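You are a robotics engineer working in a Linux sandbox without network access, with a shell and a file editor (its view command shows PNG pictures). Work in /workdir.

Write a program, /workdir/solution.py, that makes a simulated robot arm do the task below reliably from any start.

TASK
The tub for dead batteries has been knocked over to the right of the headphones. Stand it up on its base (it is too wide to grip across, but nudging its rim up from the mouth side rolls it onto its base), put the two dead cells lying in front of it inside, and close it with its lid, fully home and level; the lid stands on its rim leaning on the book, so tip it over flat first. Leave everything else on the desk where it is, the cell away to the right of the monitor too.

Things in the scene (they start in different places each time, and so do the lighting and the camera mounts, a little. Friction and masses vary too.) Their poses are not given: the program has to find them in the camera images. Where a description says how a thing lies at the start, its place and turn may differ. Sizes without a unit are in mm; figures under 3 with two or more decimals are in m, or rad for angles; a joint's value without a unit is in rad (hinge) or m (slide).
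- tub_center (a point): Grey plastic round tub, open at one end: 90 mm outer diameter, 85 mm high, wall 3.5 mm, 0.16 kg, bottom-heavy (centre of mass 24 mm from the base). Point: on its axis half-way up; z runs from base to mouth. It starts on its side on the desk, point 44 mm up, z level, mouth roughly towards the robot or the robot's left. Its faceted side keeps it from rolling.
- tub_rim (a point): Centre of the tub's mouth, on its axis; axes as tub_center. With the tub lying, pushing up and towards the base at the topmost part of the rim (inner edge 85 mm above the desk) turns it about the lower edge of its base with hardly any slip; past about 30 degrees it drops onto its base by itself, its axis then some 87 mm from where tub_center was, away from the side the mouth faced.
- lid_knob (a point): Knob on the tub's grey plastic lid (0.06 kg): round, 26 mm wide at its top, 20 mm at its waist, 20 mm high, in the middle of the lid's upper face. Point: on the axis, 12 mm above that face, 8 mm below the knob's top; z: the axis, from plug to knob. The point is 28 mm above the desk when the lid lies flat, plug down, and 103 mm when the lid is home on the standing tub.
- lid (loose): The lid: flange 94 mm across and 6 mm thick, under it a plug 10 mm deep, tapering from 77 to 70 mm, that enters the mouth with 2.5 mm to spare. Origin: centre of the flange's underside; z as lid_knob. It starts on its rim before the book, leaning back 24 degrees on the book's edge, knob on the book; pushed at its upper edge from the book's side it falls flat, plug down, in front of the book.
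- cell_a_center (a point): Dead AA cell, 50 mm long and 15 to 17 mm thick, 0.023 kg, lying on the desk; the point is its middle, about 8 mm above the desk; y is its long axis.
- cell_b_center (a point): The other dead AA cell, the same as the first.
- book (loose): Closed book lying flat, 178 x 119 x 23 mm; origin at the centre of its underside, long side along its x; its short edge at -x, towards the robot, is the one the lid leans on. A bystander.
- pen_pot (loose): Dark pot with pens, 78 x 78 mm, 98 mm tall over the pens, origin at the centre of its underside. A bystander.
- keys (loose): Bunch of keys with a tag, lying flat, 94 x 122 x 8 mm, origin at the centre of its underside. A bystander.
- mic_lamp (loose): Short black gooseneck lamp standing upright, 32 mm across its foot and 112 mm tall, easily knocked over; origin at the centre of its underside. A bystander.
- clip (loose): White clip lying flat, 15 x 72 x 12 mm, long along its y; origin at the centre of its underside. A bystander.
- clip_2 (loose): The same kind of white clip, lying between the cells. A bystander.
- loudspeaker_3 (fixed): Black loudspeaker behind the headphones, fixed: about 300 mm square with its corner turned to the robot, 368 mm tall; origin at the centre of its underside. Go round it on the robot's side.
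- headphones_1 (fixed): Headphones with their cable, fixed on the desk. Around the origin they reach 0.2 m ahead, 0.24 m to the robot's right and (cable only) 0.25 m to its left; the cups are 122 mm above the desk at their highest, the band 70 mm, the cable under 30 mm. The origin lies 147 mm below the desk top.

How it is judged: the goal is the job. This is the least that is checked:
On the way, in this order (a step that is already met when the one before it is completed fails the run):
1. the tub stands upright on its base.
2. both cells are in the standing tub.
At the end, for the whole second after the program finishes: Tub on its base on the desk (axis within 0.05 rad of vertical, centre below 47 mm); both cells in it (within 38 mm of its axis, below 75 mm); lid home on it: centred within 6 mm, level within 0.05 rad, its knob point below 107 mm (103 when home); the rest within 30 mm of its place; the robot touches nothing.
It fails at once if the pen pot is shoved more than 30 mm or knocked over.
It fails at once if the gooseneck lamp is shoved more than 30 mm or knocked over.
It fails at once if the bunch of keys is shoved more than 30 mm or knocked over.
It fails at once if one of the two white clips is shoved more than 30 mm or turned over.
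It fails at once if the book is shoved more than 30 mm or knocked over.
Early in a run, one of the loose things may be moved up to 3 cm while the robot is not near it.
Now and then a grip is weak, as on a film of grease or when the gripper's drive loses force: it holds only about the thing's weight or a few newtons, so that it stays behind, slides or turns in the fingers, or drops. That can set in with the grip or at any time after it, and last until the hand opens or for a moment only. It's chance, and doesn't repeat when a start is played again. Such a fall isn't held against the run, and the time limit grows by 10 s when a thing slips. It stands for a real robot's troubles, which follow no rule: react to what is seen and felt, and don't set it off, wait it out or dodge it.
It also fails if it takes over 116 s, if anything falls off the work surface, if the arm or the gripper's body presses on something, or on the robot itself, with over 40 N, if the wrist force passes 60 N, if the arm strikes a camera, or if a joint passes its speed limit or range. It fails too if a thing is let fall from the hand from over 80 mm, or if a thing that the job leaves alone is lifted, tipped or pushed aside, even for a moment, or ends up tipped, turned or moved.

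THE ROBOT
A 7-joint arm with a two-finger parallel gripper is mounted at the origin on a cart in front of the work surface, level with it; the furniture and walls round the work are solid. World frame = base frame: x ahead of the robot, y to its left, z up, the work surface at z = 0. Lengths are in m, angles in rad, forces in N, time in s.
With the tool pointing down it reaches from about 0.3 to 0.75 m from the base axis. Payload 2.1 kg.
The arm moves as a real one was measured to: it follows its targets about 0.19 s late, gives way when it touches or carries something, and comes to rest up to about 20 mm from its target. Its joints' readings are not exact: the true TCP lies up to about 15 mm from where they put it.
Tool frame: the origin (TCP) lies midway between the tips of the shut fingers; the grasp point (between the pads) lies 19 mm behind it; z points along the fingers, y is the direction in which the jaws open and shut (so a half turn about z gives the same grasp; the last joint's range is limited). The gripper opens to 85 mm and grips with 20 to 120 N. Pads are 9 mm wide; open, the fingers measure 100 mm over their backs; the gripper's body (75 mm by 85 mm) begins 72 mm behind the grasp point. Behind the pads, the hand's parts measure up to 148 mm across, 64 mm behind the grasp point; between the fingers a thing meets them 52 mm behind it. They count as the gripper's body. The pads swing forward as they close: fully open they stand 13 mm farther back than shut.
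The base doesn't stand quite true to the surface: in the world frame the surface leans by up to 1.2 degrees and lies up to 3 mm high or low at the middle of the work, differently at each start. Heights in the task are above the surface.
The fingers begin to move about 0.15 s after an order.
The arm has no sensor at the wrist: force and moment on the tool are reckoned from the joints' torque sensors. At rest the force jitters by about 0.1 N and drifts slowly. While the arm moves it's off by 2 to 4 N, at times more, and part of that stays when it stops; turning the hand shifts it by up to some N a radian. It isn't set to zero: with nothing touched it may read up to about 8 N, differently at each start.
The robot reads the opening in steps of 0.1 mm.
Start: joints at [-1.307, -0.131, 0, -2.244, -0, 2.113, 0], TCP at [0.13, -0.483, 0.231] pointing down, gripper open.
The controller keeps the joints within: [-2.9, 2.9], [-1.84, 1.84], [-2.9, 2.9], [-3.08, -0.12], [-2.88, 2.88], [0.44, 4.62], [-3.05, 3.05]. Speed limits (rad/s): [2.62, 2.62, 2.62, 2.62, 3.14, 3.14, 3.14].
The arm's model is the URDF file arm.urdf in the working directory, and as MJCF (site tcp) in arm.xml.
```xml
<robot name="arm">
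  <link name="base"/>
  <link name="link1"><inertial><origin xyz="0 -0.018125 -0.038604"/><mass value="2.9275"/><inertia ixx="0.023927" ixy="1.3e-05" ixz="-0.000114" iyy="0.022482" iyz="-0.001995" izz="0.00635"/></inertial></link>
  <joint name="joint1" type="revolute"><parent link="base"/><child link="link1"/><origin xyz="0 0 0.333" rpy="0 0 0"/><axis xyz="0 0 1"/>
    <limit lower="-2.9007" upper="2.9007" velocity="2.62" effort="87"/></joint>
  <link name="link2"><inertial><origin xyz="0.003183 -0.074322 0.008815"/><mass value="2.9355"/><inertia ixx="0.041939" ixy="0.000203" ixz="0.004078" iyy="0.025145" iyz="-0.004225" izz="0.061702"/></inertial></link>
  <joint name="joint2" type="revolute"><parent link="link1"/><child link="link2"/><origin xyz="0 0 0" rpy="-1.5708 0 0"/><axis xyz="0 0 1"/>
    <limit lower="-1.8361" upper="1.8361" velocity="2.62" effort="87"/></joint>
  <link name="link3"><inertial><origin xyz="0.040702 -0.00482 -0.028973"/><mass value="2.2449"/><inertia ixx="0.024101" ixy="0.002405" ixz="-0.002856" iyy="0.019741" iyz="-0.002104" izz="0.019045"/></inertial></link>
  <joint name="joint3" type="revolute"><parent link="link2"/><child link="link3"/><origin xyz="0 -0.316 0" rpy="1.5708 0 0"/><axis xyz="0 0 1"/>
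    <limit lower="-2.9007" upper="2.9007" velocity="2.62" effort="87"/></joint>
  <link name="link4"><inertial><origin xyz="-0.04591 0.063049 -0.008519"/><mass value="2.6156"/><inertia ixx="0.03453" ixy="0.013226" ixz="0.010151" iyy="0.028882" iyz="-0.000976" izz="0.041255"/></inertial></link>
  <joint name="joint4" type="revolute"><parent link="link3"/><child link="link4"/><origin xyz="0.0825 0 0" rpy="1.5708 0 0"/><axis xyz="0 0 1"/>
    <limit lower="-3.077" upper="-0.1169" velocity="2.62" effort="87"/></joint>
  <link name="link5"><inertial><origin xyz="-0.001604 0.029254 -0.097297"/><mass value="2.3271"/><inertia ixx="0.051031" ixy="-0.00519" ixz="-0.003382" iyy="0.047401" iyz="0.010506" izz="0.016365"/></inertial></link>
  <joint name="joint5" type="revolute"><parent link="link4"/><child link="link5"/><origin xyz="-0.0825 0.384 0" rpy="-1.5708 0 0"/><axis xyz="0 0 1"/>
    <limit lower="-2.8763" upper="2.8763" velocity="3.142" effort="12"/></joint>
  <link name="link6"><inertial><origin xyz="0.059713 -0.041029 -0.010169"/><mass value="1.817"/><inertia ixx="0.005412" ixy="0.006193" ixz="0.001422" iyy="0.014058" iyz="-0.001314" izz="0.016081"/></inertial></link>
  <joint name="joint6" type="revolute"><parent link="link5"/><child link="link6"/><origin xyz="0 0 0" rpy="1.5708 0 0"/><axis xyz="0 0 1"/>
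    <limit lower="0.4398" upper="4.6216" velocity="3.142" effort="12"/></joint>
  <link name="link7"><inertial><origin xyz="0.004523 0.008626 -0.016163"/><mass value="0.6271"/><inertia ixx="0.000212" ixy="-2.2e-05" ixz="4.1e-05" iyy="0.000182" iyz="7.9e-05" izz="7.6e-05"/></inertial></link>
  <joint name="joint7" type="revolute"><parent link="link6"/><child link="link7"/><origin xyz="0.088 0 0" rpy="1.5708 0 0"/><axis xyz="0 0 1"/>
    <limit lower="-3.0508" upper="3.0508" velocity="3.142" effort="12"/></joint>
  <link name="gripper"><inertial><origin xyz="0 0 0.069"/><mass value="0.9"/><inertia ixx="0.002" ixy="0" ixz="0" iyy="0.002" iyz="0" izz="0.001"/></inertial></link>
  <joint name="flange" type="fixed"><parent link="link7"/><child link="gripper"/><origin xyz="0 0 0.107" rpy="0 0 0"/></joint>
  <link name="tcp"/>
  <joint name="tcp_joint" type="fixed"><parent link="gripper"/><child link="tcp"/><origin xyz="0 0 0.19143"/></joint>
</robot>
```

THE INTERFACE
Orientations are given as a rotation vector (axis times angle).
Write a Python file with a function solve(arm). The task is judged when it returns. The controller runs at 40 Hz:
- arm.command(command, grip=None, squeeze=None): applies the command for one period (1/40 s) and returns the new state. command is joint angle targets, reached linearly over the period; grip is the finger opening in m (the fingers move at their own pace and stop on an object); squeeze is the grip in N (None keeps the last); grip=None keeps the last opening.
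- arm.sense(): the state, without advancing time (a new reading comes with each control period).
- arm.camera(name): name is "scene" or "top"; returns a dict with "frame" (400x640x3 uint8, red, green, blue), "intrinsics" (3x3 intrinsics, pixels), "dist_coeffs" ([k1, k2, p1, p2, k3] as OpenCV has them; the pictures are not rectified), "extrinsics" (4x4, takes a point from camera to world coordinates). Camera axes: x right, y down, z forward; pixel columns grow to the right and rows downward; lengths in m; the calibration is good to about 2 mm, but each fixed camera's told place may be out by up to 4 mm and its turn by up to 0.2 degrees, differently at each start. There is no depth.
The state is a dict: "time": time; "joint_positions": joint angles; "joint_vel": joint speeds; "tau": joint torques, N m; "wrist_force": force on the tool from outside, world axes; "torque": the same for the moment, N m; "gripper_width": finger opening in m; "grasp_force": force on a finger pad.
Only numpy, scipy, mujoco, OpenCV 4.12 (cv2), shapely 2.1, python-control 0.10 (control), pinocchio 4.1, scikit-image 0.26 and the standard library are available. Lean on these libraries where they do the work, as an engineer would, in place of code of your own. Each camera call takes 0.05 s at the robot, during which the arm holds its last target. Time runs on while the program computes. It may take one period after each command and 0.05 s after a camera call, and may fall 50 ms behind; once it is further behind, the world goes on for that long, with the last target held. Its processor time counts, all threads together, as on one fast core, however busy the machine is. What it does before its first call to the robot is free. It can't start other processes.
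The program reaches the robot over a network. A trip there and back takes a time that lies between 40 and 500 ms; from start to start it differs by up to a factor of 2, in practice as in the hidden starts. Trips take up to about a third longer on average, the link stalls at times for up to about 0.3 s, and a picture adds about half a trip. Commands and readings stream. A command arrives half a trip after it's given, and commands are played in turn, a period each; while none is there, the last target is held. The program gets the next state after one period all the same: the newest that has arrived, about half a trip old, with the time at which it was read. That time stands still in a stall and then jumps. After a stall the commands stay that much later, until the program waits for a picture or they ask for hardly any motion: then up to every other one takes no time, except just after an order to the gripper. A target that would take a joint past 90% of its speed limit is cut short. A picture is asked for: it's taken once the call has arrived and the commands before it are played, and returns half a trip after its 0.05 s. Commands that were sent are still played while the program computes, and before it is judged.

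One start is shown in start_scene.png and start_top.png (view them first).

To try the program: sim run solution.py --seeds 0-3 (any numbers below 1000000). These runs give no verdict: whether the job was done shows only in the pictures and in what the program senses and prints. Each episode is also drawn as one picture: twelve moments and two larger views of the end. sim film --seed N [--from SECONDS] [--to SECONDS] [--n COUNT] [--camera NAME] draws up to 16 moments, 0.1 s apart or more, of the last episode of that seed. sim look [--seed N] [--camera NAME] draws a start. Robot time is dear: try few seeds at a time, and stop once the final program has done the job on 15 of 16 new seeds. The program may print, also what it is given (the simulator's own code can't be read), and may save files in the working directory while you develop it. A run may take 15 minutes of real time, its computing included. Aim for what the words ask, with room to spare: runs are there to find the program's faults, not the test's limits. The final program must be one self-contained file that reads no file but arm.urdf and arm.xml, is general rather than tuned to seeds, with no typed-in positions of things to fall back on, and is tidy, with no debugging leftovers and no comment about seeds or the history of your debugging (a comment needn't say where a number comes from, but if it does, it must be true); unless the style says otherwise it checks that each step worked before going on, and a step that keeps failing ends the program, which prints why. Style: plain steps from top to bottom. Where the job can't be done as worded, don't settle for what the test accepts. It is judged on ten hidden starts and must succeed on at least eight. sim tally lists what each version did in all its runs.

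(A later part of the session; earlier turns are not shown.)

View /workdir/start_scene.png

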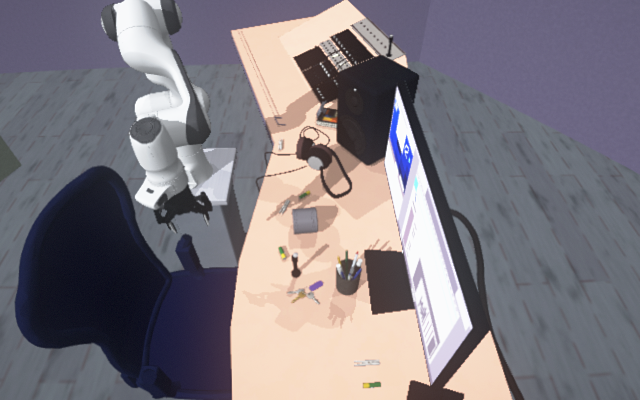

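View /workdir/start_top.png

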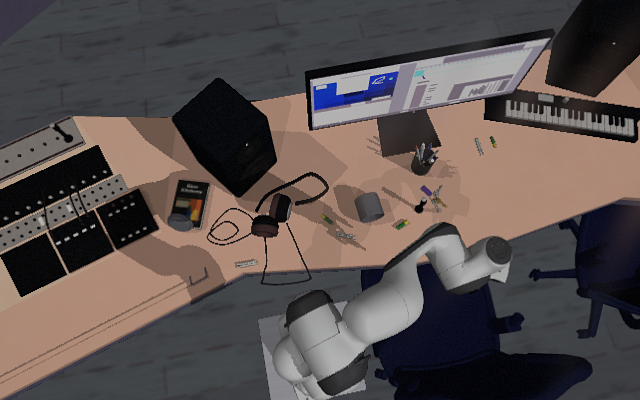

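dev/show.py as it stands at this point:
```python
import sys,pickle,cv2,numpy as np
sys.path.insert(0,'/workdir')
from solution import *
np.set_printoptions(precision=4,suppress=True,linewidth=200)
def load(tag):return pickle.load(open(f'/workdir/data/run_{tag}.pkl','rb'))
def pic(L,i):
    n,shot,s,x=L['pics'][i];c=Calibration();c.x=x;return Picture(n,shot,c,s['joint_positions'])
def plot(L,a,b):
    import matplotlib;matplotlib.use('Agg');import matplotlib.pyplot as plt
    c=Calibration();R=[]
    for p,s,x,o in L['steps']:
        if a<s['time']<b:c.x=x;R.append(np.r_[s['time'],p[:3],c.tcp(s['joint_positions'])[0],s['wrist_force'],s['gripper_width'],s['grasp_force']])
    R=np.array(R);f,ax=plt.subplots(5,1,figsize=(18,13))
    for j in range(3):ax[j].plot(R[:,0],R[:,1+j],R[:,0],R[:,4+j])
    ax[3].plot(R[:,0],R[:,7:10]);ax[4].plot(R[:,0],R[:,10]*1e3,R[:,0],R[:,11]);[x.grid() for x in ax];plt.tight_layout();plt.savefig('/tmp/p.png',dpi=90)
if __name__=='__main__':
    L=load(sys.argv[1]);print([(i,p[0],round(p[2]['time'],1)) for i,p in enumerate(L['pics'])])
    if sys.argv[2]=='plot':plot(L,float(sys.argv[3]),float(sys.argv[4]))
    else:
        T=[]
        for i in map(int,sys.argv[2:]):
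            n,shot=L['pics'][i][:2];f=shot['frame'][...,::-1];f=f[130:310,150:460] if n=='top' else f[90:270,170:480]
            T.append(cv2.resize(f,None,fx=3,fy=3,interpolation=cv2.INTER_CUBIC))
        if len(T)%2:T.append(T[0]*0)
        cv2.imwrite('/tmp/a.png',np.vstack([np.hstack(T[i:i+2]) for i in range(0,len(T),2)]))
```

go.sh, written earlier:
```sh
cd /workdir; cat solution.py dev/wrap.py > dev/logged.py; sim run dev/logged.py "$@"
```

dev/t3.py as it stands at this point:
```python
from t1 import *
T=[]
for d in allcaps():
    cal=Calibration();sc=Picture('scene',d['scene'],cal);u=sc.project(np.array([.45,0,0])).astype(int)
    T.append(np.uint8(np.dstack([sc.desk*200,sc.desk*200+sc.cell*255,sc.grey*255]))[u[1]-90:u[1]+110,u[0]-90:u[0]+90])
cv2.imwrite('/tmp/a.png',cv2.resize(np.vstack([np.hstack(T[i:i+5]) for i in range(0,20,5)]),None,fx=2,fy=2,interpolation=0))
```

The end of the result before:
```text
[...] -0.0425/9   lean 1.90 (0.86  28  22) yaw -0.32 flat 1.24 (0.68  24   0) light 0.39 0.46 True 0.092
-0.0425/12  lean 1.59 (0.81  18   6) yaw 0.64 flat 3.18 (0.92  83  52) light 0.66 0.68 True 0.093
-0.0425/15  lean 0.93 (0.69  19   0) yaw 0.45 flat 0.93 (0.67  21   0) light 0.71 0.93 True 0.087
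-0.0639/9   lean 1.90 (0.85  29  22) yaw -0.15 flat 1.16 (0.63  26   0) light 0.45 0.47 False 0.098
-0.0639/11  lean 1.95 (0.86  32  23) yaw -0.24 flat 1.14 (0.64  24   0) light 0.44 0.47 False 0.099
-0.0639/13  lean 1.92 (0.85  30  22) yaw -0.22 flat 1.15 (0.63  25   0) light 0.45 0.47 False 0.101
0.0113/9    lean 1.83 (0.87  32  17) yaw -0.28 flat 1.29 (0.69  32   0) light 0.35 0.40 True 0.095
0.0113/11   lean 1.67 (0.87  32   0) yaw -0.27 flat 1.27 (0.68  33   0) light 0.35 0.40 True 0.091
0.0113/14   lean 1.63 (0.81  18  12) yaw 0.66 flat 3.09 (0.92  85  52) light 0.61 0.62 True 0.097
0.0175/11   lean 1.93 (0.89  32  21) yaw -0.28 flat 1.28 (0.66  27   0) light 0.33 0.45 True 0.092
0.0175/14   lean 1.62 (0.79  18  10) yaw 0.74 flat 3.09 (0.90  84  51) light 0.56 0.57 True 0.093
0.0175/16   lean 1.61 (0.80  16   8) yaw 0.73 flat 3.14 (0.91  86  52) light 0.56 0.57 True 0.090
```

```bash
cd /workdir; sim run solution.py --seeds 106,108,109,110 | grep -v drawn; sim tally | tail -1
```

```text
seed 106: ran (79.02 s, 0.75 s of it while the program computed)
  peaks (forces smoothed over 0.04 s; joint_speed as a share of its limit): {'wrist_N': 15.83, 'joint_speed': 0.83}
  printed:
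    Done: the tub stands, with both cells in it and the lid home.
seed 108: ran (78.68 s, 0.7 s of it while the program computed)
  peaks (forces smoothed over 0.04 s; joint_speed as a share of its limit): {'wrist_N': 14.87, 'joint_speed': 0.8}
  printed:
    Done: the tub stands, with both cells in it and the lid home.
seed 109: ran (76.95 s, 0.84 s of it while the program computed)
  peaks (forces smoothed over 0.04 s; joint_speed as a share of its limit): {'wrist_N': 26.08, 'joint_speed': 0.79}
  printed:
    Done: the tub stands, with both cells in it and the lid home.
seed 110: ran (79.76 s, 0.85 s of it while the program computed)
  peaks (forces smoothed over 0.04 s; joint_speed as a share of its limit): {'wrist_N': 14.96, 'joint_speed': 0.8}
  printed:
    Done: the tub stands, with both cells in it and the lid home.
4 run
version 12, solution.py as it stands: 4 runs, on seeds 106,108-110; peak wrist force 26 N, highest fall 24 mm, largest shift of a thing to be left alone 0 mm
```

```bash
cd /workdir; sim run solution.py --seeds 111-114 | grep -v drawn; sim tally | tail -1
```

```text
seed 111: ran (88.11 s, 0.86 s of it while the program computed)
  peaks (forces smoothed over 0.04 s; joint_speed as a share of its limit): {'wrist_N': 16.36, 'joint_speed': 0.79}
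  printed:
    Done: the tub stands, with both cells in it and the lid home.
seed 112: ran (78.33 s, 0.78 s of it while the program computed)
  peaks (forces smoothed over 0.04 s; joint_speed as a share of its limit): {'wrist_N': 20.74, 'joint_speed': 0.76}
  printed:
    Done: the tub stands, with both cells in it and the lid home.
seed 113: ran (82.04 s, 0.79 s of it while the program computed)
  peaks (forces smoothed over 0.04 s; joint_speed as a share of its limit): {'wrist_N': 16.65, 'joint_speed': 0.79}
  printed:
    Done: the tub stands, with both cells in it and the lid home.
seed 114: ran (77.3 s, 0.74 s of it while the program computed)
  peaks (forces smoothed over 0.04 s; joint_speed as a share of its limit): {'wrist_N': 14.65, 'joint_speed': 0.8}
  printed:
    Done: the tub stands, with both cells in it and the lid home.
4 run
version 12, solution.py as it stands: 8 runs, on seeds 106,108-114; peak wrist force 26 N, highest fall 24 mm, largest shift of a thing to be left alone 0 mm
```

```bash
cd /workdir; sim run solution.py --seeds 115-118 | grep -v drawn; sim tally | tail -1
```

```text
seed 115: ran (86.54 s, 0.84 s of it while the program computed)
  peaks (forces smoothed over 0.04 s; joint_speed as a share of its limit): {'wrist_N': 14.88, 'joint_speed': 0.8}
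  printed:
    Done: the tub stands, with both cells in it and the lid home.
seed 116: ran (78.53 s, 0.72 s of it while the program computed)
  peaks (forces smoothed over 0.04 s; joint_speed as a share of its limit): {'wrist_N': 13.93, 'joint_speed': 0.8}
  printed:
    Done: the tub stands, with both cells in it and the lid home.
seed 117: ran (93.05 s, 0.9 s of it while the program computed)
  peaks (forces smoothed over 0.04 s; joint_speed as a share of its limit): {'wrist_N': 14.31, 'joint_speed': 0.79}
  printed:
    Done: the tub stands, with both cells in it and the lid home.
seed 118: ran (80.78 s, 0.83 s of it while the program computed)
  peaks (forces smoothed over 0.04 s; joint_speed as a share of its limit): {'wrist_N': 17.47, 'joint_speed': 0.79}
  printed:
    Done: the tub stands, with both cells in it and the lid home.
4 run
version 12, solution.py as it stands: 12 runs, on seeds 106,108-118; peak wrist force 26 N, highest fall 24 mm, largest shift of a thing to be left alone 0 mm
```

```bash
cd /workdir; sim run solution.py --seeds 119-122 | grep -v drawn; sim tally | tail -1
```

```text
seed 119: ran (78.55 s, 0.79 s of it while the program computed)
  peaks (forces smoothed over 0.04 s; joint_speed as a share of its limit): {'wrist_N': 16.48, 'joint_speed': 0.73}
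  printed:
    Done: the tub stands, with both cells in it and the lid home.
seed 120: ran (83.18 s, 0.72 s of it while the program computed)
  peaks (forces smoothed over 0.04 s; joint_speed as a share of its limit): {'wrist_N': 16.23, 'joint_speed': 0.8}
  printed:
    Done: the tub stands, with both cells in it and the lid home.
seed 121: ran (78.73 s, 0.78 s of it while the program computed)
  peaks (forces smoothed over 0.04 s; joint_speed as a share of its limit): {'wrist_N': 12.39, 'joint_speed': 0.79}
  printed:
    Done: the tub stands, with both cells in it and the lid home.
seed 122: ran (96.24 s, 1.0 s of it while the program computed)
  peaks (forces smoothed over 0.04 s; joint_speed as a share of its limit): {'wrist_N': 20.64, 'joint_speed': 0.8}
  printed:
    Done: the tub stands, with both cells in it and the lid home.
4 run
version 12, solution.py as it stands: 16 runs, on seeds 106,108-122; peak wrist force 26 N, highest fall 24 mm, largest shift of a thing to be left alone 3 mm
```

```bash
cd /workdir; python - <<'EOF'
import cv2,glob,os,numpy as np
T=[]
for s in [106]+list(range(108,123)):
    f=max(glob.glob(f'pics/film_*_{s}.png'),key=os.path.getmtime);im=cv2.imread(f)
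    c=cv2.resize(im[860:1020,810:990],None,fx=2,fy=2,interpolation=cv2.INTER_CUBIC);cv2.putText(c,str(s),(4,20),0,.7,(0,0,255),2);T.append(c)
cv2.imwrite('/tmp/a.png',np.vstack([np.hstack(T[i:i+4]) for i in range(0,16,4)]))
EOF
cp $(ls -t pics/*_122.png | head -1) /tmp/f.png; sim --help | head -30
```

View /tmp/a.png

View /tmp/f.png

```text
usage: sim [-h] {run,look,film,tally} ...

positional arguments:
  {run,look,film,tally}

options:
  -h, --help            show this help message and exit
```

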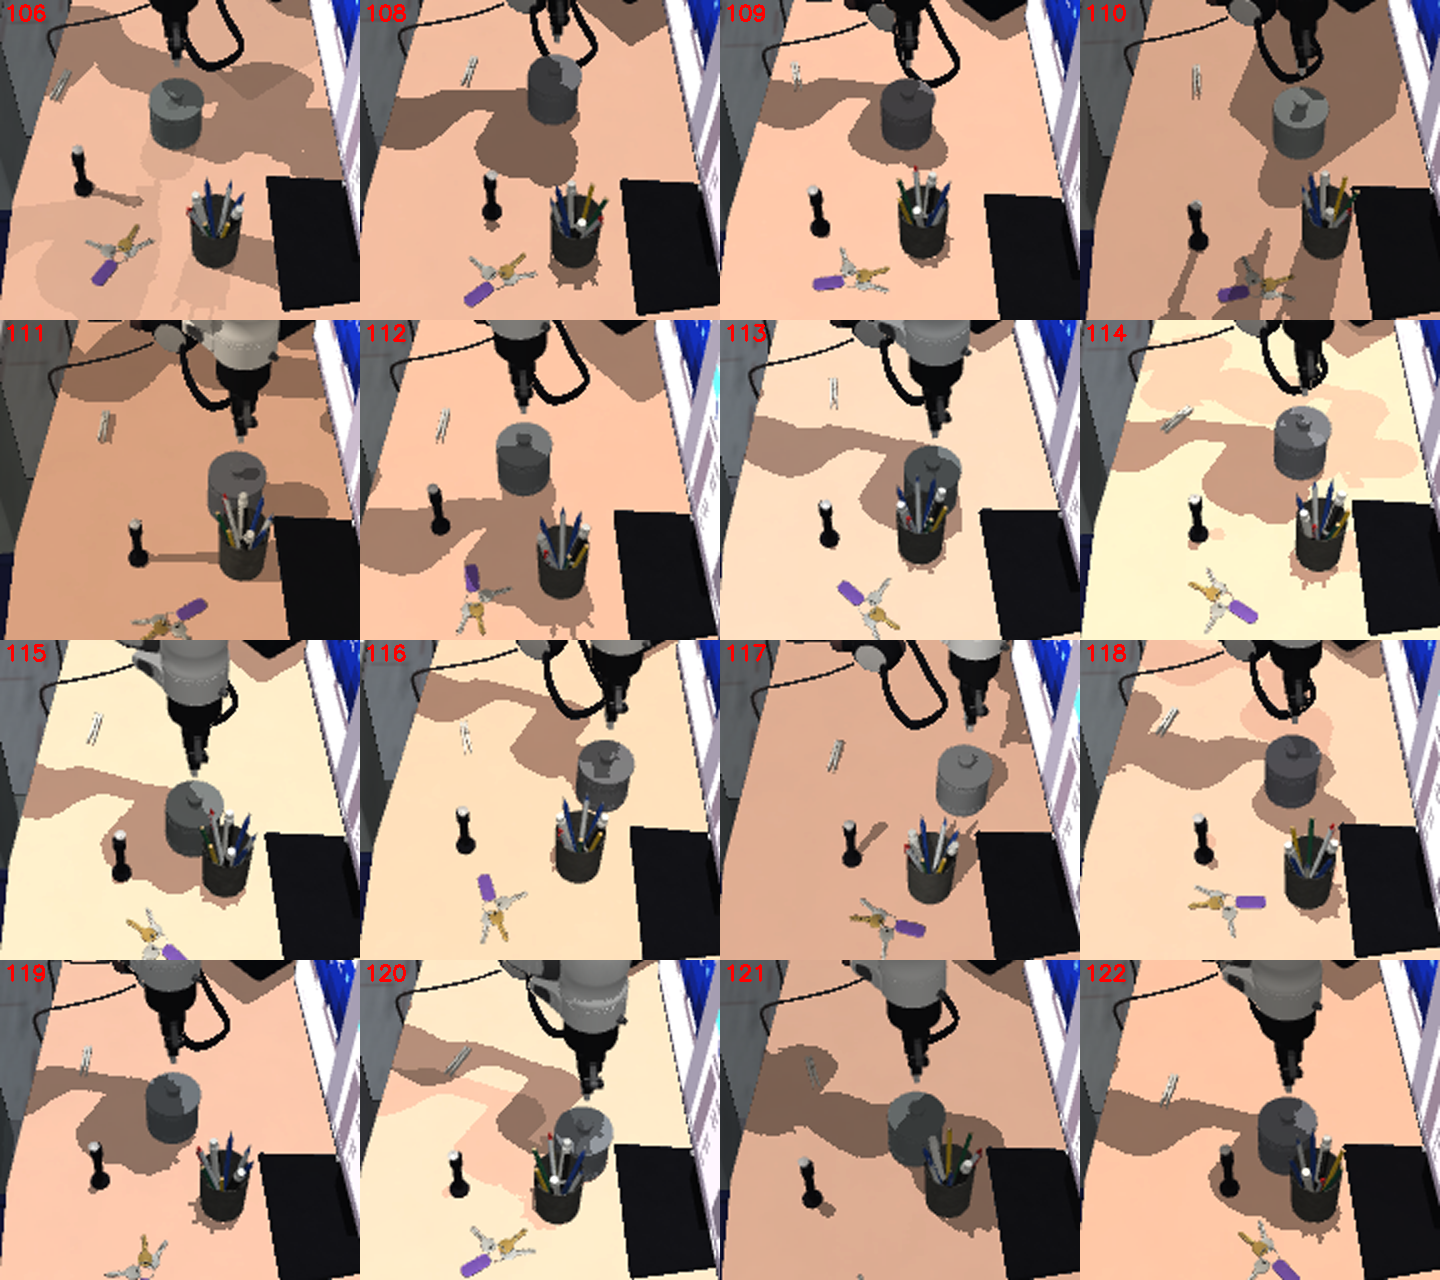

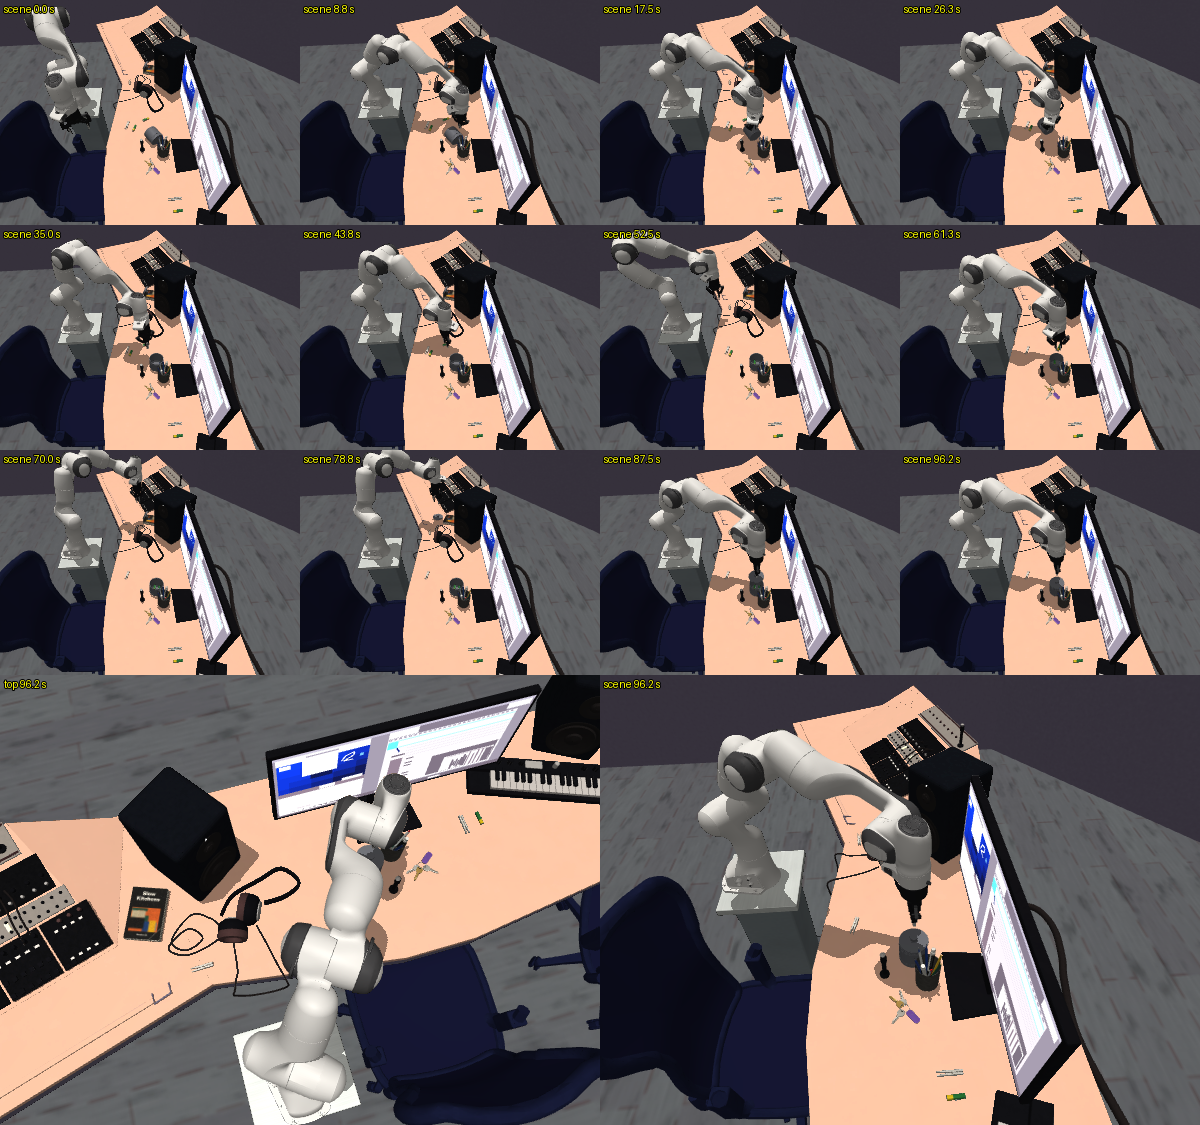

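```bash
cd /workdir; for s in 119 120 121 122; do for c in scene top; do sim film --seed $s --from 2.6 --to 66 --n 4 --camera $c; done; done; python -c "
import cv2,glob,os
for f in sorted(glob.glob('pics/*'),key=os.path.getmtime)[-8:]:print(f,cv2.imread(f).shape)"
```

```text
picture: /workdir/pics/part_7_119.png
picture: /workdir/pics/part_8_119.png
picture: /workdir/pics/part_9_120.png
picture: /workdir/pics/part_10_120.png
picture: /workdir/pics/part_11_121.png
picture: /workdir/pics/part_12_121.png
picture: /workdir/pics/part_13_122.png
picture: /workdir/pics/part_14_122.png
pics/part_7_119.png (900, 1200, 3)
pics/part_8_119.png (900, 1200, 3)
pics/part_9_120.png (900, 1200, 3)
pics/part_10_120.png (900, 1200, 3)
pics/part_11_121.png (900, 1200, 3)
pics/part_12_121.png (900, 1200, 3)
pics/part_13_122.png (900, 1200, 3)
pics/part_14_122.png (900, 1200, 3)
```

```bash
cd /workdir; python - <<'EOF'
import cv2,numpy as np
T=[]
for k,s in zip(range(7,15,2),range(119,123)):
    R=[]
    for j,w in((0,np.s_[120:380,200:420]),(1,np.s_[130:390,240:460])):
        im=cv2.imread(f'pics/part_{k+j}_{s}.png').astype(int);a=im[:450,:600];b=im[450:,600:]
        R.append(cv2.resize(np.uint8(np.clip(128+(b-a),0,255))[w],None,fx=1.8,fy=1.8,interpolation=cv2.INTER_NEAREST))
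    T.append(np.vstack(R))
cv2.imwrite('/tmp/a.png',np.hstack(T))
EOF
```

View /tmp/a.png

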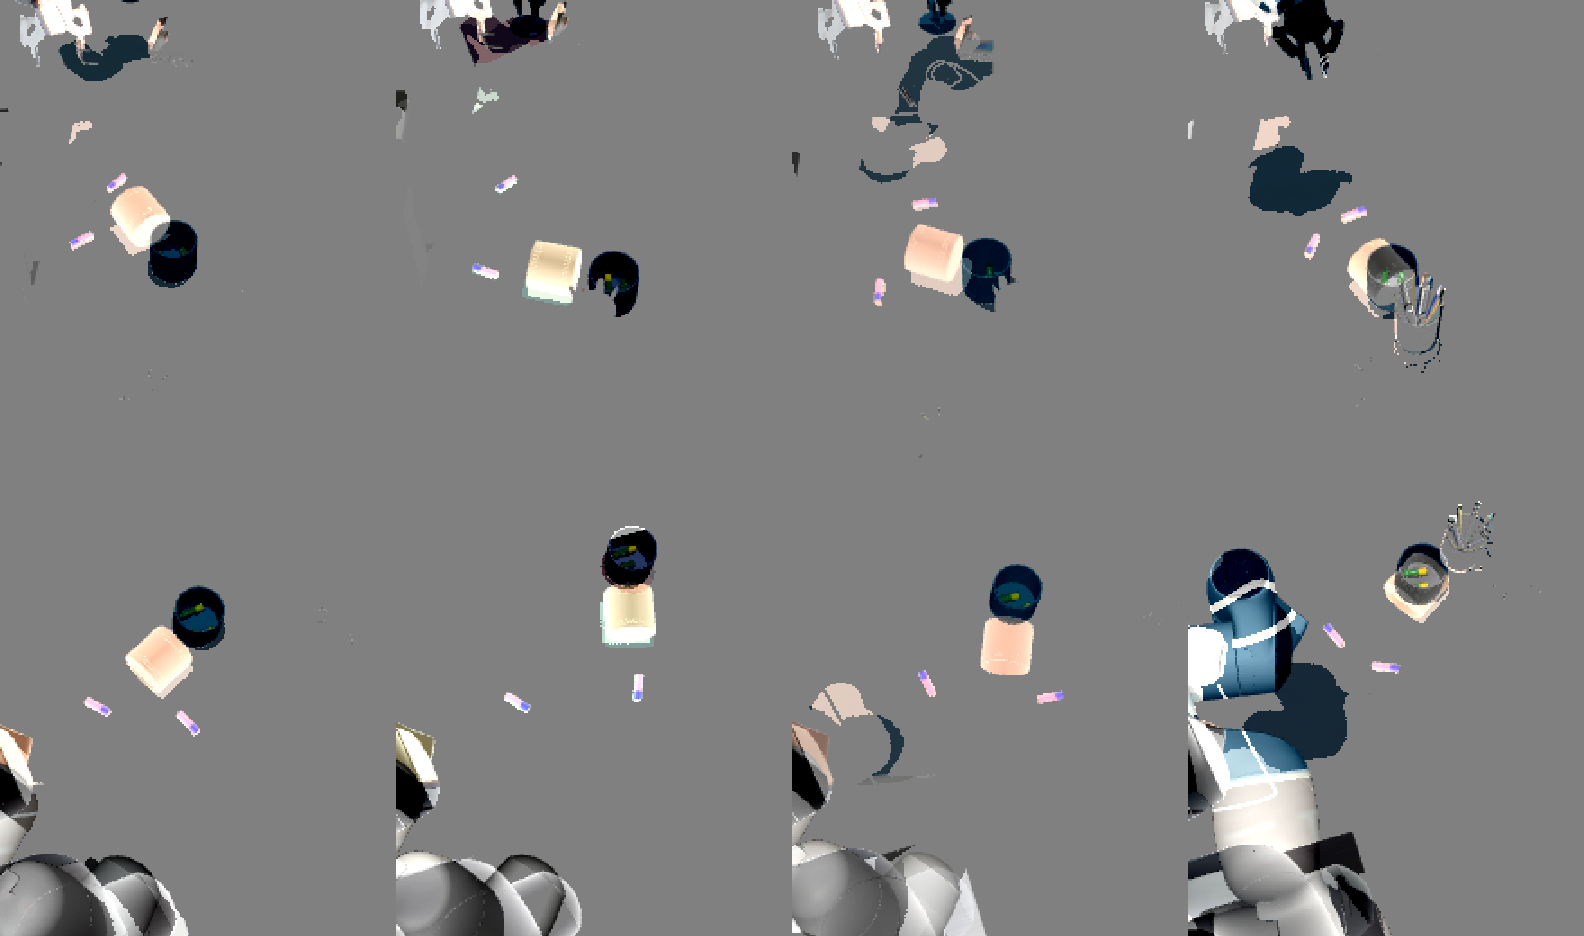

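```bash
cd /workdir/dev; sh go.sh --seeds 122 | cut -c1-150 | head -48; cd ..; sim film --seed 122 --from 13 --to 35 --n 16 --camera scene; cp $(ls -t pics/part*_122.png | head -1) /tmp/f.png; sim tally | tail -2
```

View /tmp/f.png

```text
seed 122: ran (99.24 s, 1.05 s of it while the program computed)
  peaks (forces smoothed over 0.04 s; joint_speed as a share of its limit): {'wrist_N': 20.62, 'joint_speed': 0.8}
  printed:
       2.6   obs [-6.3 -3.9] -> [-0.3 -0.1] 
       2.6 find_tub (False, array([ 0.5398, -0.4028,  0.044 ,  2.1262]))
       2.6 plan_showing [ 0.55   -0.38    0.17   -1.5708  0.      0.    ]
       5.1 find_fingertips [ 0.75 -2.5 ]
       5.1   obs [-0.8  2.5] -> [0.  0.1] 
       5.1 plan_touch [ 0.595 -0.32   0.    -2.2    0.     0.   ]
       8.5   feel [ 594.3 -314.9    3.2] [-0.7  5.1 18.7]
       8.5   obs [3.2] -> [0.1] 
      11.7   obs [-0.3  0. ] -> [-0.1  0. ] 
      11.7 find_tub (False, array([ 0.5402, -0.4053,  0.044 ,  2.1281]))
      11.7 plan_tub_shift 0.09
      14.5   settle 1.0s [-0.4 -2.6  1. ]
      17.9 slide_tub None
      20.9   obs [ 0.5 -0.5] -> [ 0.3 -0.3] 
      20.9 find_tub (False, array([ 0.5183, -0.3626,  0.044 ,  2.0726]))
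      20.9 plan_tub_shift 0.05
      23.2   settle 0.6s [-2.5 -1.5 -8.4]
      25.9 slide_tub None
      28.9   obs [0.3 0. ] -> [0.2 0. ] 
      28.9 find_tub (False, array([ 0.4951, -0.3209,  0.044 ,  2.0698]))
      28.9 plan_tub_shift 0.0
      32.1   settle 0.8s [-2.3  2.9 -3.9]
      35.1 roll_tub_upright None
      37.8   obs [ 0.4 -2.1] -> [ 0.3 -1.5] 
      37.8 find_tub (True, array([ 0.5604, -0.4193,  0.0425,  0.    ]))
      37.8 find_cells [array([ 0.5022, -0.2332,  0.008 , -2.7558]), array([ 0.3876, -0.3083,  0.008 ,  1.147 ])]
      37.8 plan_cell_grasp (array([ 0.5022, -0.2332,  0.003 ,  0.3858,  0.    , -0.    ]), 0.042)
      37.8 roomiest_yaw -1.6
      41.8   settle 0.7s [-2.1  2.1 -1.8]
      43.3   feel [ 501.1 -232.7   -1.9] [-1.   0.5 17.3]
      43.3   obs [-0.9] -> [-0.4] 
      44.5   grip 0.0 0.01308 49.9 z 3.3
      45.5 lift True
      48.0   settle 0.5s [-2.9 -1.6 -3.2]
      49.8   grip 0.02308 0.02304 0.0 z 41.6
      49.8 put_cell_in_tub True
      53.0   obs [ 0.4 -1.1] -> [ 0.3 -0.8] 
      53.0 find_tub (True, array([ 0.5607, -0.4189,  0.0425,  0.    ]))
      53.0 find_cells [array([ 0.3879, -0.3083,  0.008 ,  1.1472])]
      53.0 plan_cell_grasp (array([ 0.3837, -0.3174,  0.003 , -1.4944,  0.    ,  0.    ]), 0.042)
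      53.0 roomiest_yaw -1.6
      56.5   settle 0.7s [-2.9  0.5 -1.2]
      57.9   feel [ 383.7 -316.2   -0.8] [-0.   1.2 15.5]
      57.9   obs [0.2] -> [0.1] 
      59.1   grip 0.0 0.01332 47.4 z 3.9
picture: /workdir/pics/part_15_122.png
version 12, solution.py as it stands: 16 runs, on seeds 106,108-122; peak wrist force 26 N, highest fall 24 mm, largest shift of a thing to be left alone 3 mm
version 13, dev/logged.py: 1 runs, on seeds 122; peak wrist force 21 N, highest fall 16 mm, largest shift of a thing to be left alone 3 mm
```

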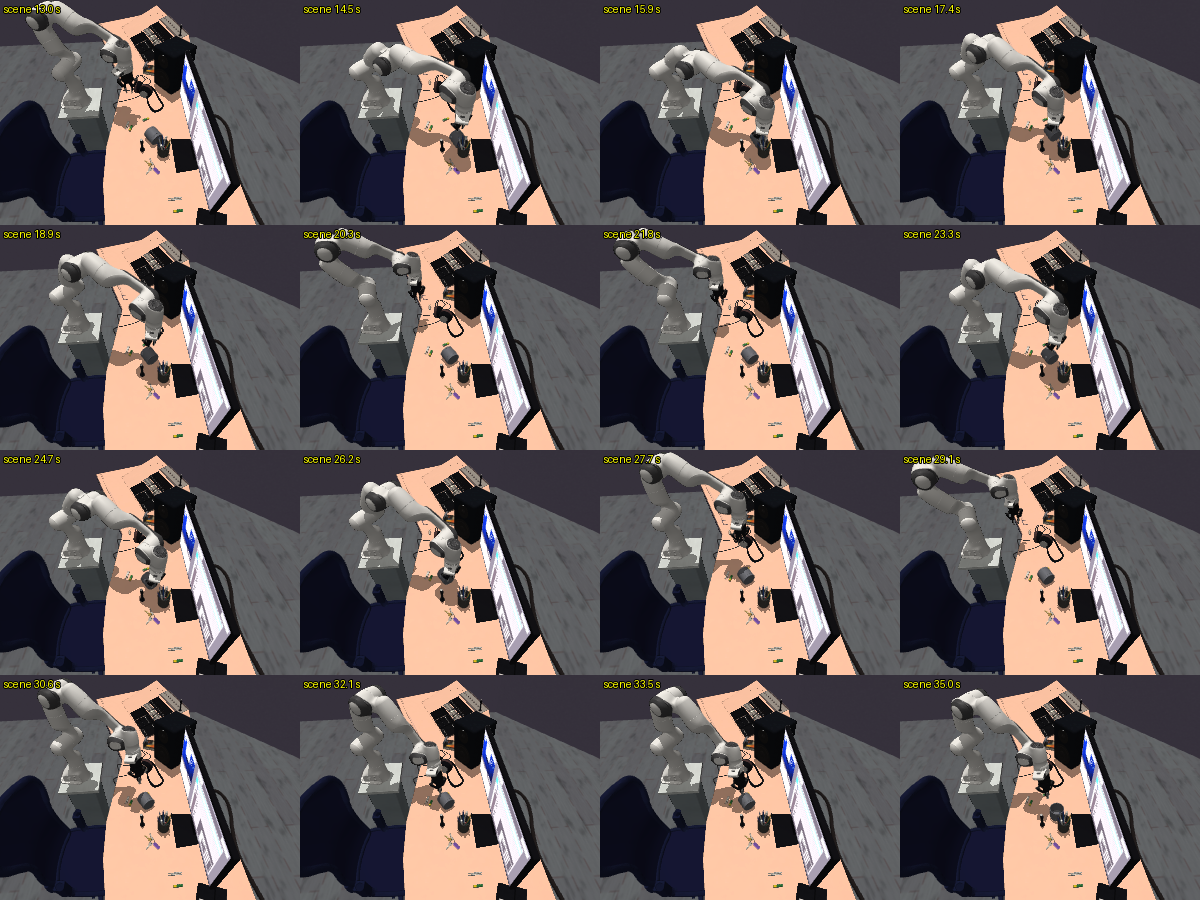

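```bash
cd /workdir/dev; tag=$(ls -t ../data/run_*.pkl | head -1 | sed 's/.*run_//;s/.pkl//'); echo $tag; python show.py $tag plot 13 37; python - $tag <<'EOF'
from show import *
L=load(sys.argv[1]);P=L['pics'];I=[i for i in range(len(P)) if P[i][0]=='top'];print(I)
T=[]
for a,b in zip(I[:6],I[1:7]):
    A,B=(P[i][1]['frame'][130:260,340:480,::-1].astype(int) for i in(a,b))
    T.append(np.vstack([cv2.resize(np.uint8(x),None,fx=2,fy=2,interpolation=cv2.INTER_NEAREST) for x in(B,np.clip(128+B-A,0,255))]))
cv2.imwrite('/tmp/a.png',np.hstack(T))
EOF
```

View /tmp/a.png

View /tmp/p.png

```text
-0.0390
[(0, 'top', 2.3), (1, 'scene', 2.6), (2, 'scene', 5.1), (3, 'top', 11.4), (4, 'scene', 11.7), (5, 'top', 20.6), (6, 'scene', 20.9), (7, 'top', 28.5), (8, 'scene', 28.9), (9, 'top', 37.5), (10, 'scene', 37.8), (11, 'top', 52.7), (12, 'scene', 53.0), (13, 'top', 66.8), (14, 'scene', 67.1), (15, 'scene', 69.2), (16, 'top', 76.4), (17, 'scene', 76.7), (18, 'scene', 87.2), (19, 'top', 97.5), (20, 'scene', 97.8)]
[0, 3, 5, 7, 9, 11, 13, 16, 19]
```

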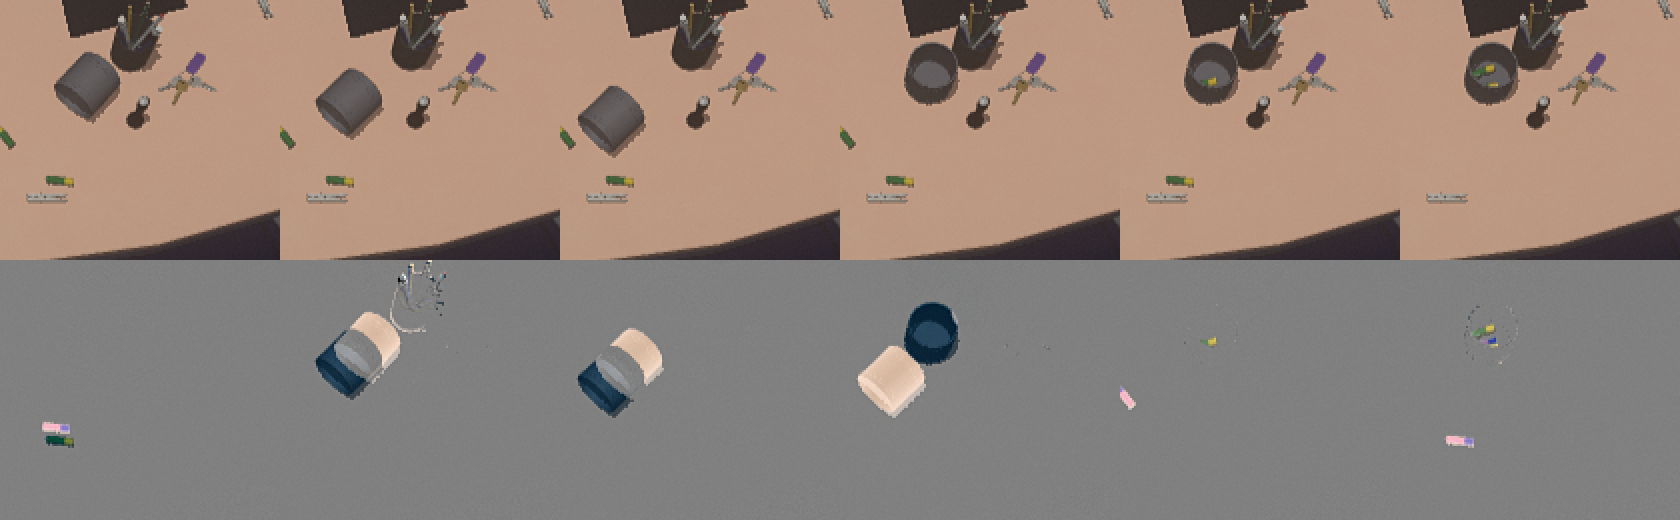

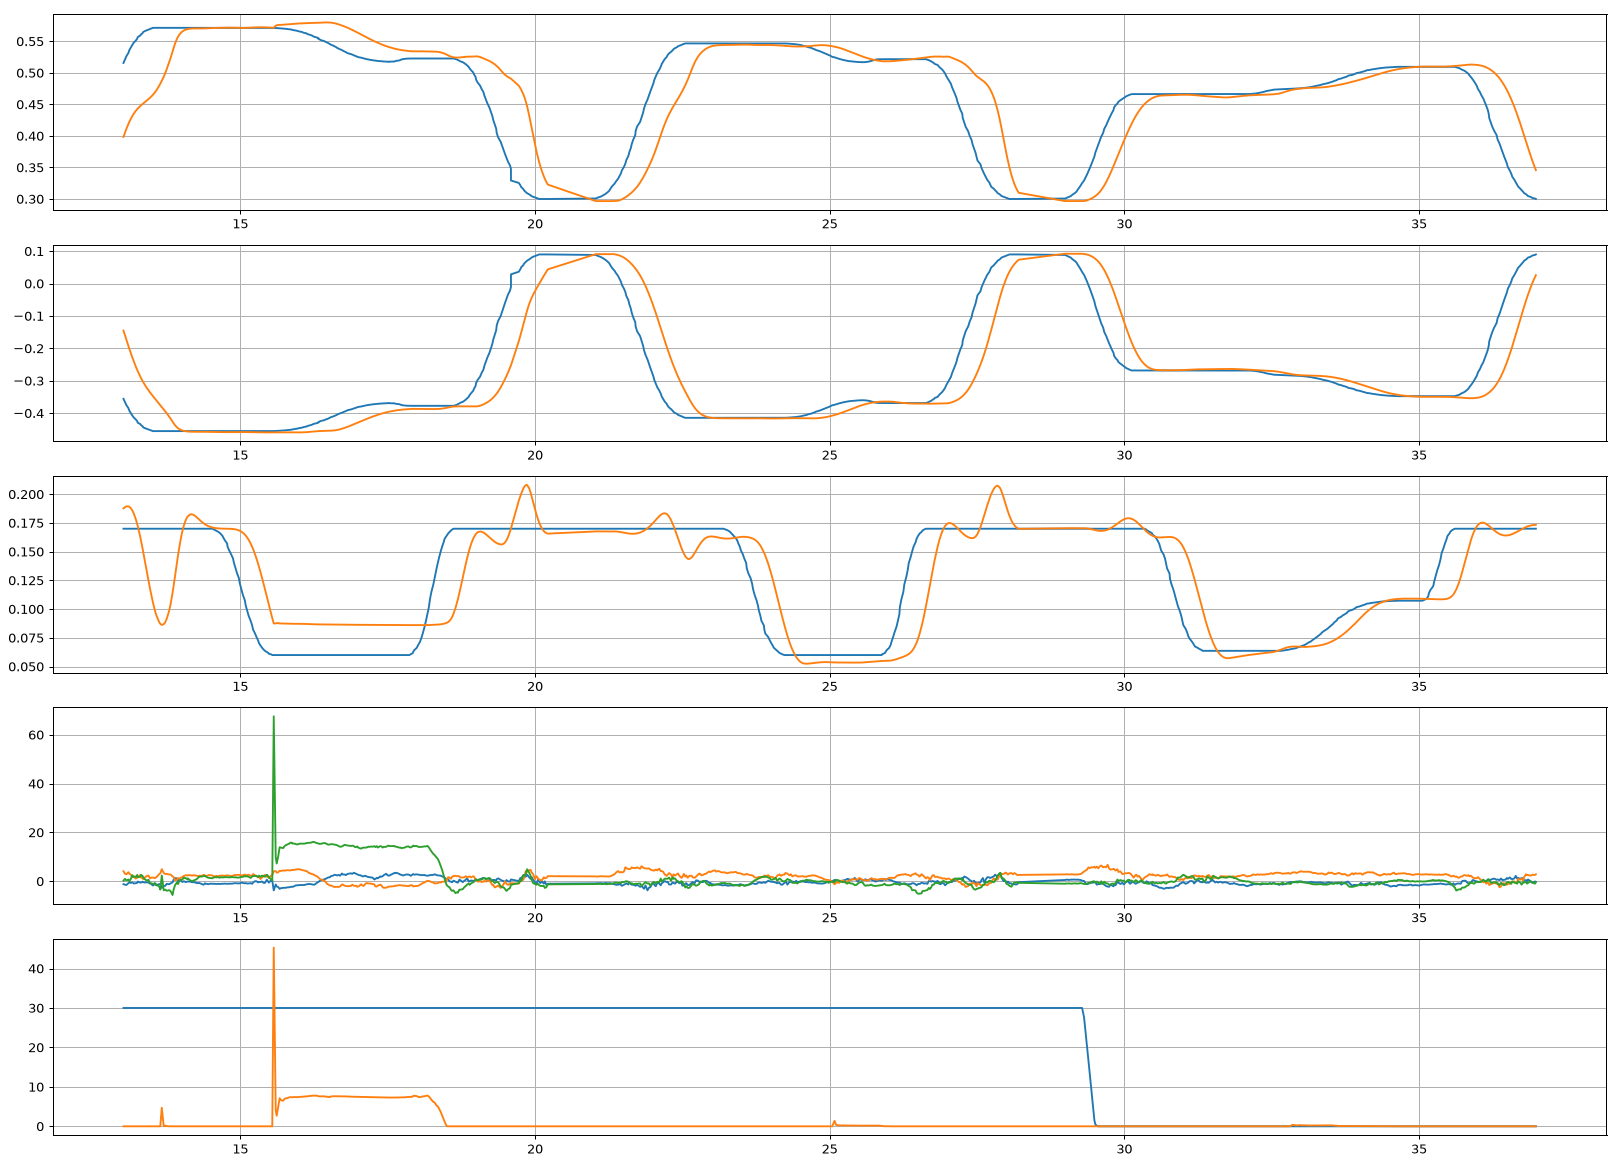

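```bash
cd /workdir/dev; cat > dip.py <<'EOF'
from show import *
import glob,os
for f in sorted(glob.glob('../data/run_*.pkl'),key=os.path.getmtime)[-int(sys.argv[1]):]:
    tag=f.split('run_')[1][:-4];L=load(tag);c=Calibration();R=[]
    for p,s,x,o in L['steps']:
        c.x=x;R.append(np.r_[s['time'],p[:4],c.tcp(s['joint_positions'])[0]])
    R=np.array(R);hi=R[:,3]>.169;lab,n=label(hi);out=[]
    for k in range(1,n+1):
        I=np.where(lab==k)[0];I=I[22:]
        if len(I)<10:continue
        I=np.r_[I,I[-1]+np.arange(1,12)];I=I[I<len(R)]
        j=I[R[I,7].argmin()];out.append('%5.1f:%3.0f/%3.0f(%.2f,%.2f)'%(R[j,0],R[j,7]*1e3,R[I,7].max()*1e3,R[j,5],R[j,6]))
    print(tag,' '.join(out))
EOF
python dip.py 14; cat > t13.py <<'EOF'
from show import *
import matplotlib;matplotlib.use('Agg');import matplotlib.pyplot as plt
L=load('-0.0390');c=Calibration();S=[x for x in L['steps'] if 11<x[1]['time']<15];r=Robot.__new__(Robot);r.cal=c
q=np.array(S[0][1]['joint_positions']);Q=[]
for p,s,x,o in S:c.x=x;q=r.joints_for(p,q);Q.append(q)
Q=np.array(Q);M=np.array([s[1]['joint_positions'] for s in S]);t=[s[1]['time'] for s in S]
f,ax=plt.subplots(4,2,figsize=(16,12));ax=ax.ravel()
for j in range(7):ax[j].plot(t,Q[:,j],t,M[:,j]);ax[j].grid()
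ax[7].plot(t,[s[0][3] for s in S]);plt.tight_layout();plt.savefig('/tmp/p.png',dpi=90)
EOF
python t13.py
```

View /tmp/p.png

```text
-0.0154   4.5:166/228(0.43,-0.26)  10.2:163/178(0.52,-0.32)  19.5:165/179(0.48,-0.19)  28.1:173/185(0.47,-0.11)  33.4:165/180(0.53,-0.27)  43.4:175/185(0.33,-0.31)  48.4:164/190(0.55,-0.27)  58.3:160/192(0.50,0.38)  68.4:165/179(0.46,0.33)  79.5:165/184(0.55,-0.28)
-0.0310   2.9:167/227(0.30,0.09)  13.8:159/195(0.47,-0.37)  19.0:165/185(0.47,-0.32)  27.9:165/182(0.45,-0.25)  38.1:169/177(0.50,-0.34)  42.5:162/179(0.49,-0.35)  52.4:173/186(0.52,-0.41)  56.5:165/193(0.51,-0.36)  66.5:165/193(0.48,0.33)  75.8:165/183(0.47,0.34)  88.5:164/181(0.50,-0.35)
0.0113   4.5:167/228(0.48,-0.29)  10.6:163/198(0.57,-0.27)  19.4:164/189(0.49,-0.29)  28.5:165/181(0.47,-0.23)  37.8:174/184(0.39,-0.29)  42.6:161/192(0.50,-0.37)  52.4:172/183(0.52,-0.41)  60.6:165/205(0.43,0.39)  67.7:164/191(0.45,0.31)  77.8:165/183(0.44,0.34)  89.5:165/200(0.51,-0.37)
-0.0335   3.1:167/227(0.30,0.09)  10.4:163/178(0.48,-0.28)  19.7:164/186(0.58,-0.23)  29.4:144/181(0.62,-0.31)  34.1:167/228(0.65,-0.30)  45.4:159/181(0.64,-0.30)  53.0:163/387(0.45,0.36)  60.3:162/191(0.47,0.31)  69.7:166/181(0.47,0.33)  83.0:165/381(0.67,-0.31)
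-0.0017   3.0:167/227(0.30,0.09)  10.6:163/187(0.51,-0.26)  18.8:165/187(0.45,-0.34)  28.1:164/179(0.43,-0.29)  37.7:171/183(0.48,-0.43)  41.9:165/184(0.47,-0.37)  51.6:177/186(0.32,-0.37)  59.5:165/191(0.45,0.37)  66.6:165/185(0.47,0.32)  77.0:165/184(0.45,0.33)  88.3:165/186(0.48,-0.39)
-0.0231   3.0:167/227(0.30,0.09)  13.6:147/189(0.50,-0.35)  19.1:164/197(0.50,-0.28)  28.0:165/178(0.47,-0.23)  36.2:174/186(0.46,-0.10)  41.0:165/188(0.52,-0.31)  51.5:166/175(0.55,-0.38)  55.7:164/199(0.54,-0.33)  65.9:164/190(0.43,0.30)  75.0:166/184(0.42,0.32)  87.9:165/187(0.52,-0.31)
-0.0114   4.2:166/226(0.48,-0.23)   9.8:165/175(0.56,-0.20)  19.3:164/179(0.49,-0.19)  33.7:165/185(0.43,-0.09)  42.9:172/180(0.58,-0.33)  47.0:165/200(0.56,-0.27)  57.1:170/185(0.60,-0.32)  61.1:166/216(0.57,-0.28)  71.1:164/189(0.42,0.30)  82.0:163/189(0.40,0.32)  90.8:165/203(0.42,0.33)
0.0175   5.6:166/227(0.38,-0.19)   9.6:167/174(0.35,-0.06)  18.9:166/183(0.40,-0.15)  32.7:164/186(0.46,-0.17)  45.9:165/179(0.47,-0.18)  54.5:176/183(0.42,-0.09)  59.2:166/190(0.47,-0.17)  69.0:165/188(0.40,0.29)  83.8:166/189(0.41,0.40)  90.2:164/175(0.41,0.34) 101.5:165/177(0.47,-0.18)
-0.0425   4.6:167/228(0.44,-0.34)  10.6:164/175(0.44,-0.17)  20.2:164/180(0.43,-0.25)  29.9:175/185(0.44,-0.12)  34.7:165/180(0.50,-0.31)  43.9:175/187(0.38,-0.24)  48.7:164/191(0.51,-0.31)  59.0:165/192(0.44,0.29)  68.3:165/184(0.44,0.31)  75.2:164/181(0.49,-0.29)  90.2:170/175(0.53,-0.38)  99.1:165/176(0.50,-0.31)
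-0.0639   6.8:167/227(0.48,-0.18)  10.5:162/178(0.45,-0.12)  18.7:166/181(0.38,-0.16)  27.5:166/181(0.38,-0.17)  36.4:168/182(0.38,-0.18)  45.2:168/183(0.38,-0.16)  53.8:167/175(0.38,-0.16)
-0.0390   3.0:167/227(0.30,0.09)  13.7: 86/201(0.49,-0.38)  22.6:144/208(0.50,-0.36)  27.4:162/207(0.50,-0.31)  36.5:164/178(0.48,-0.25)  47.3:171/176(0.55,-0.42)  51.5:164/209(0.53,-0.36)  61.2:165/184(0.55,-0.40)  65.6:166/233(0.55,-0.36)  75.6:165/193(0.47,0.32)  85.0:165/184(0.46,0.34)  96.0:163/215(0.54,-0.37)
```

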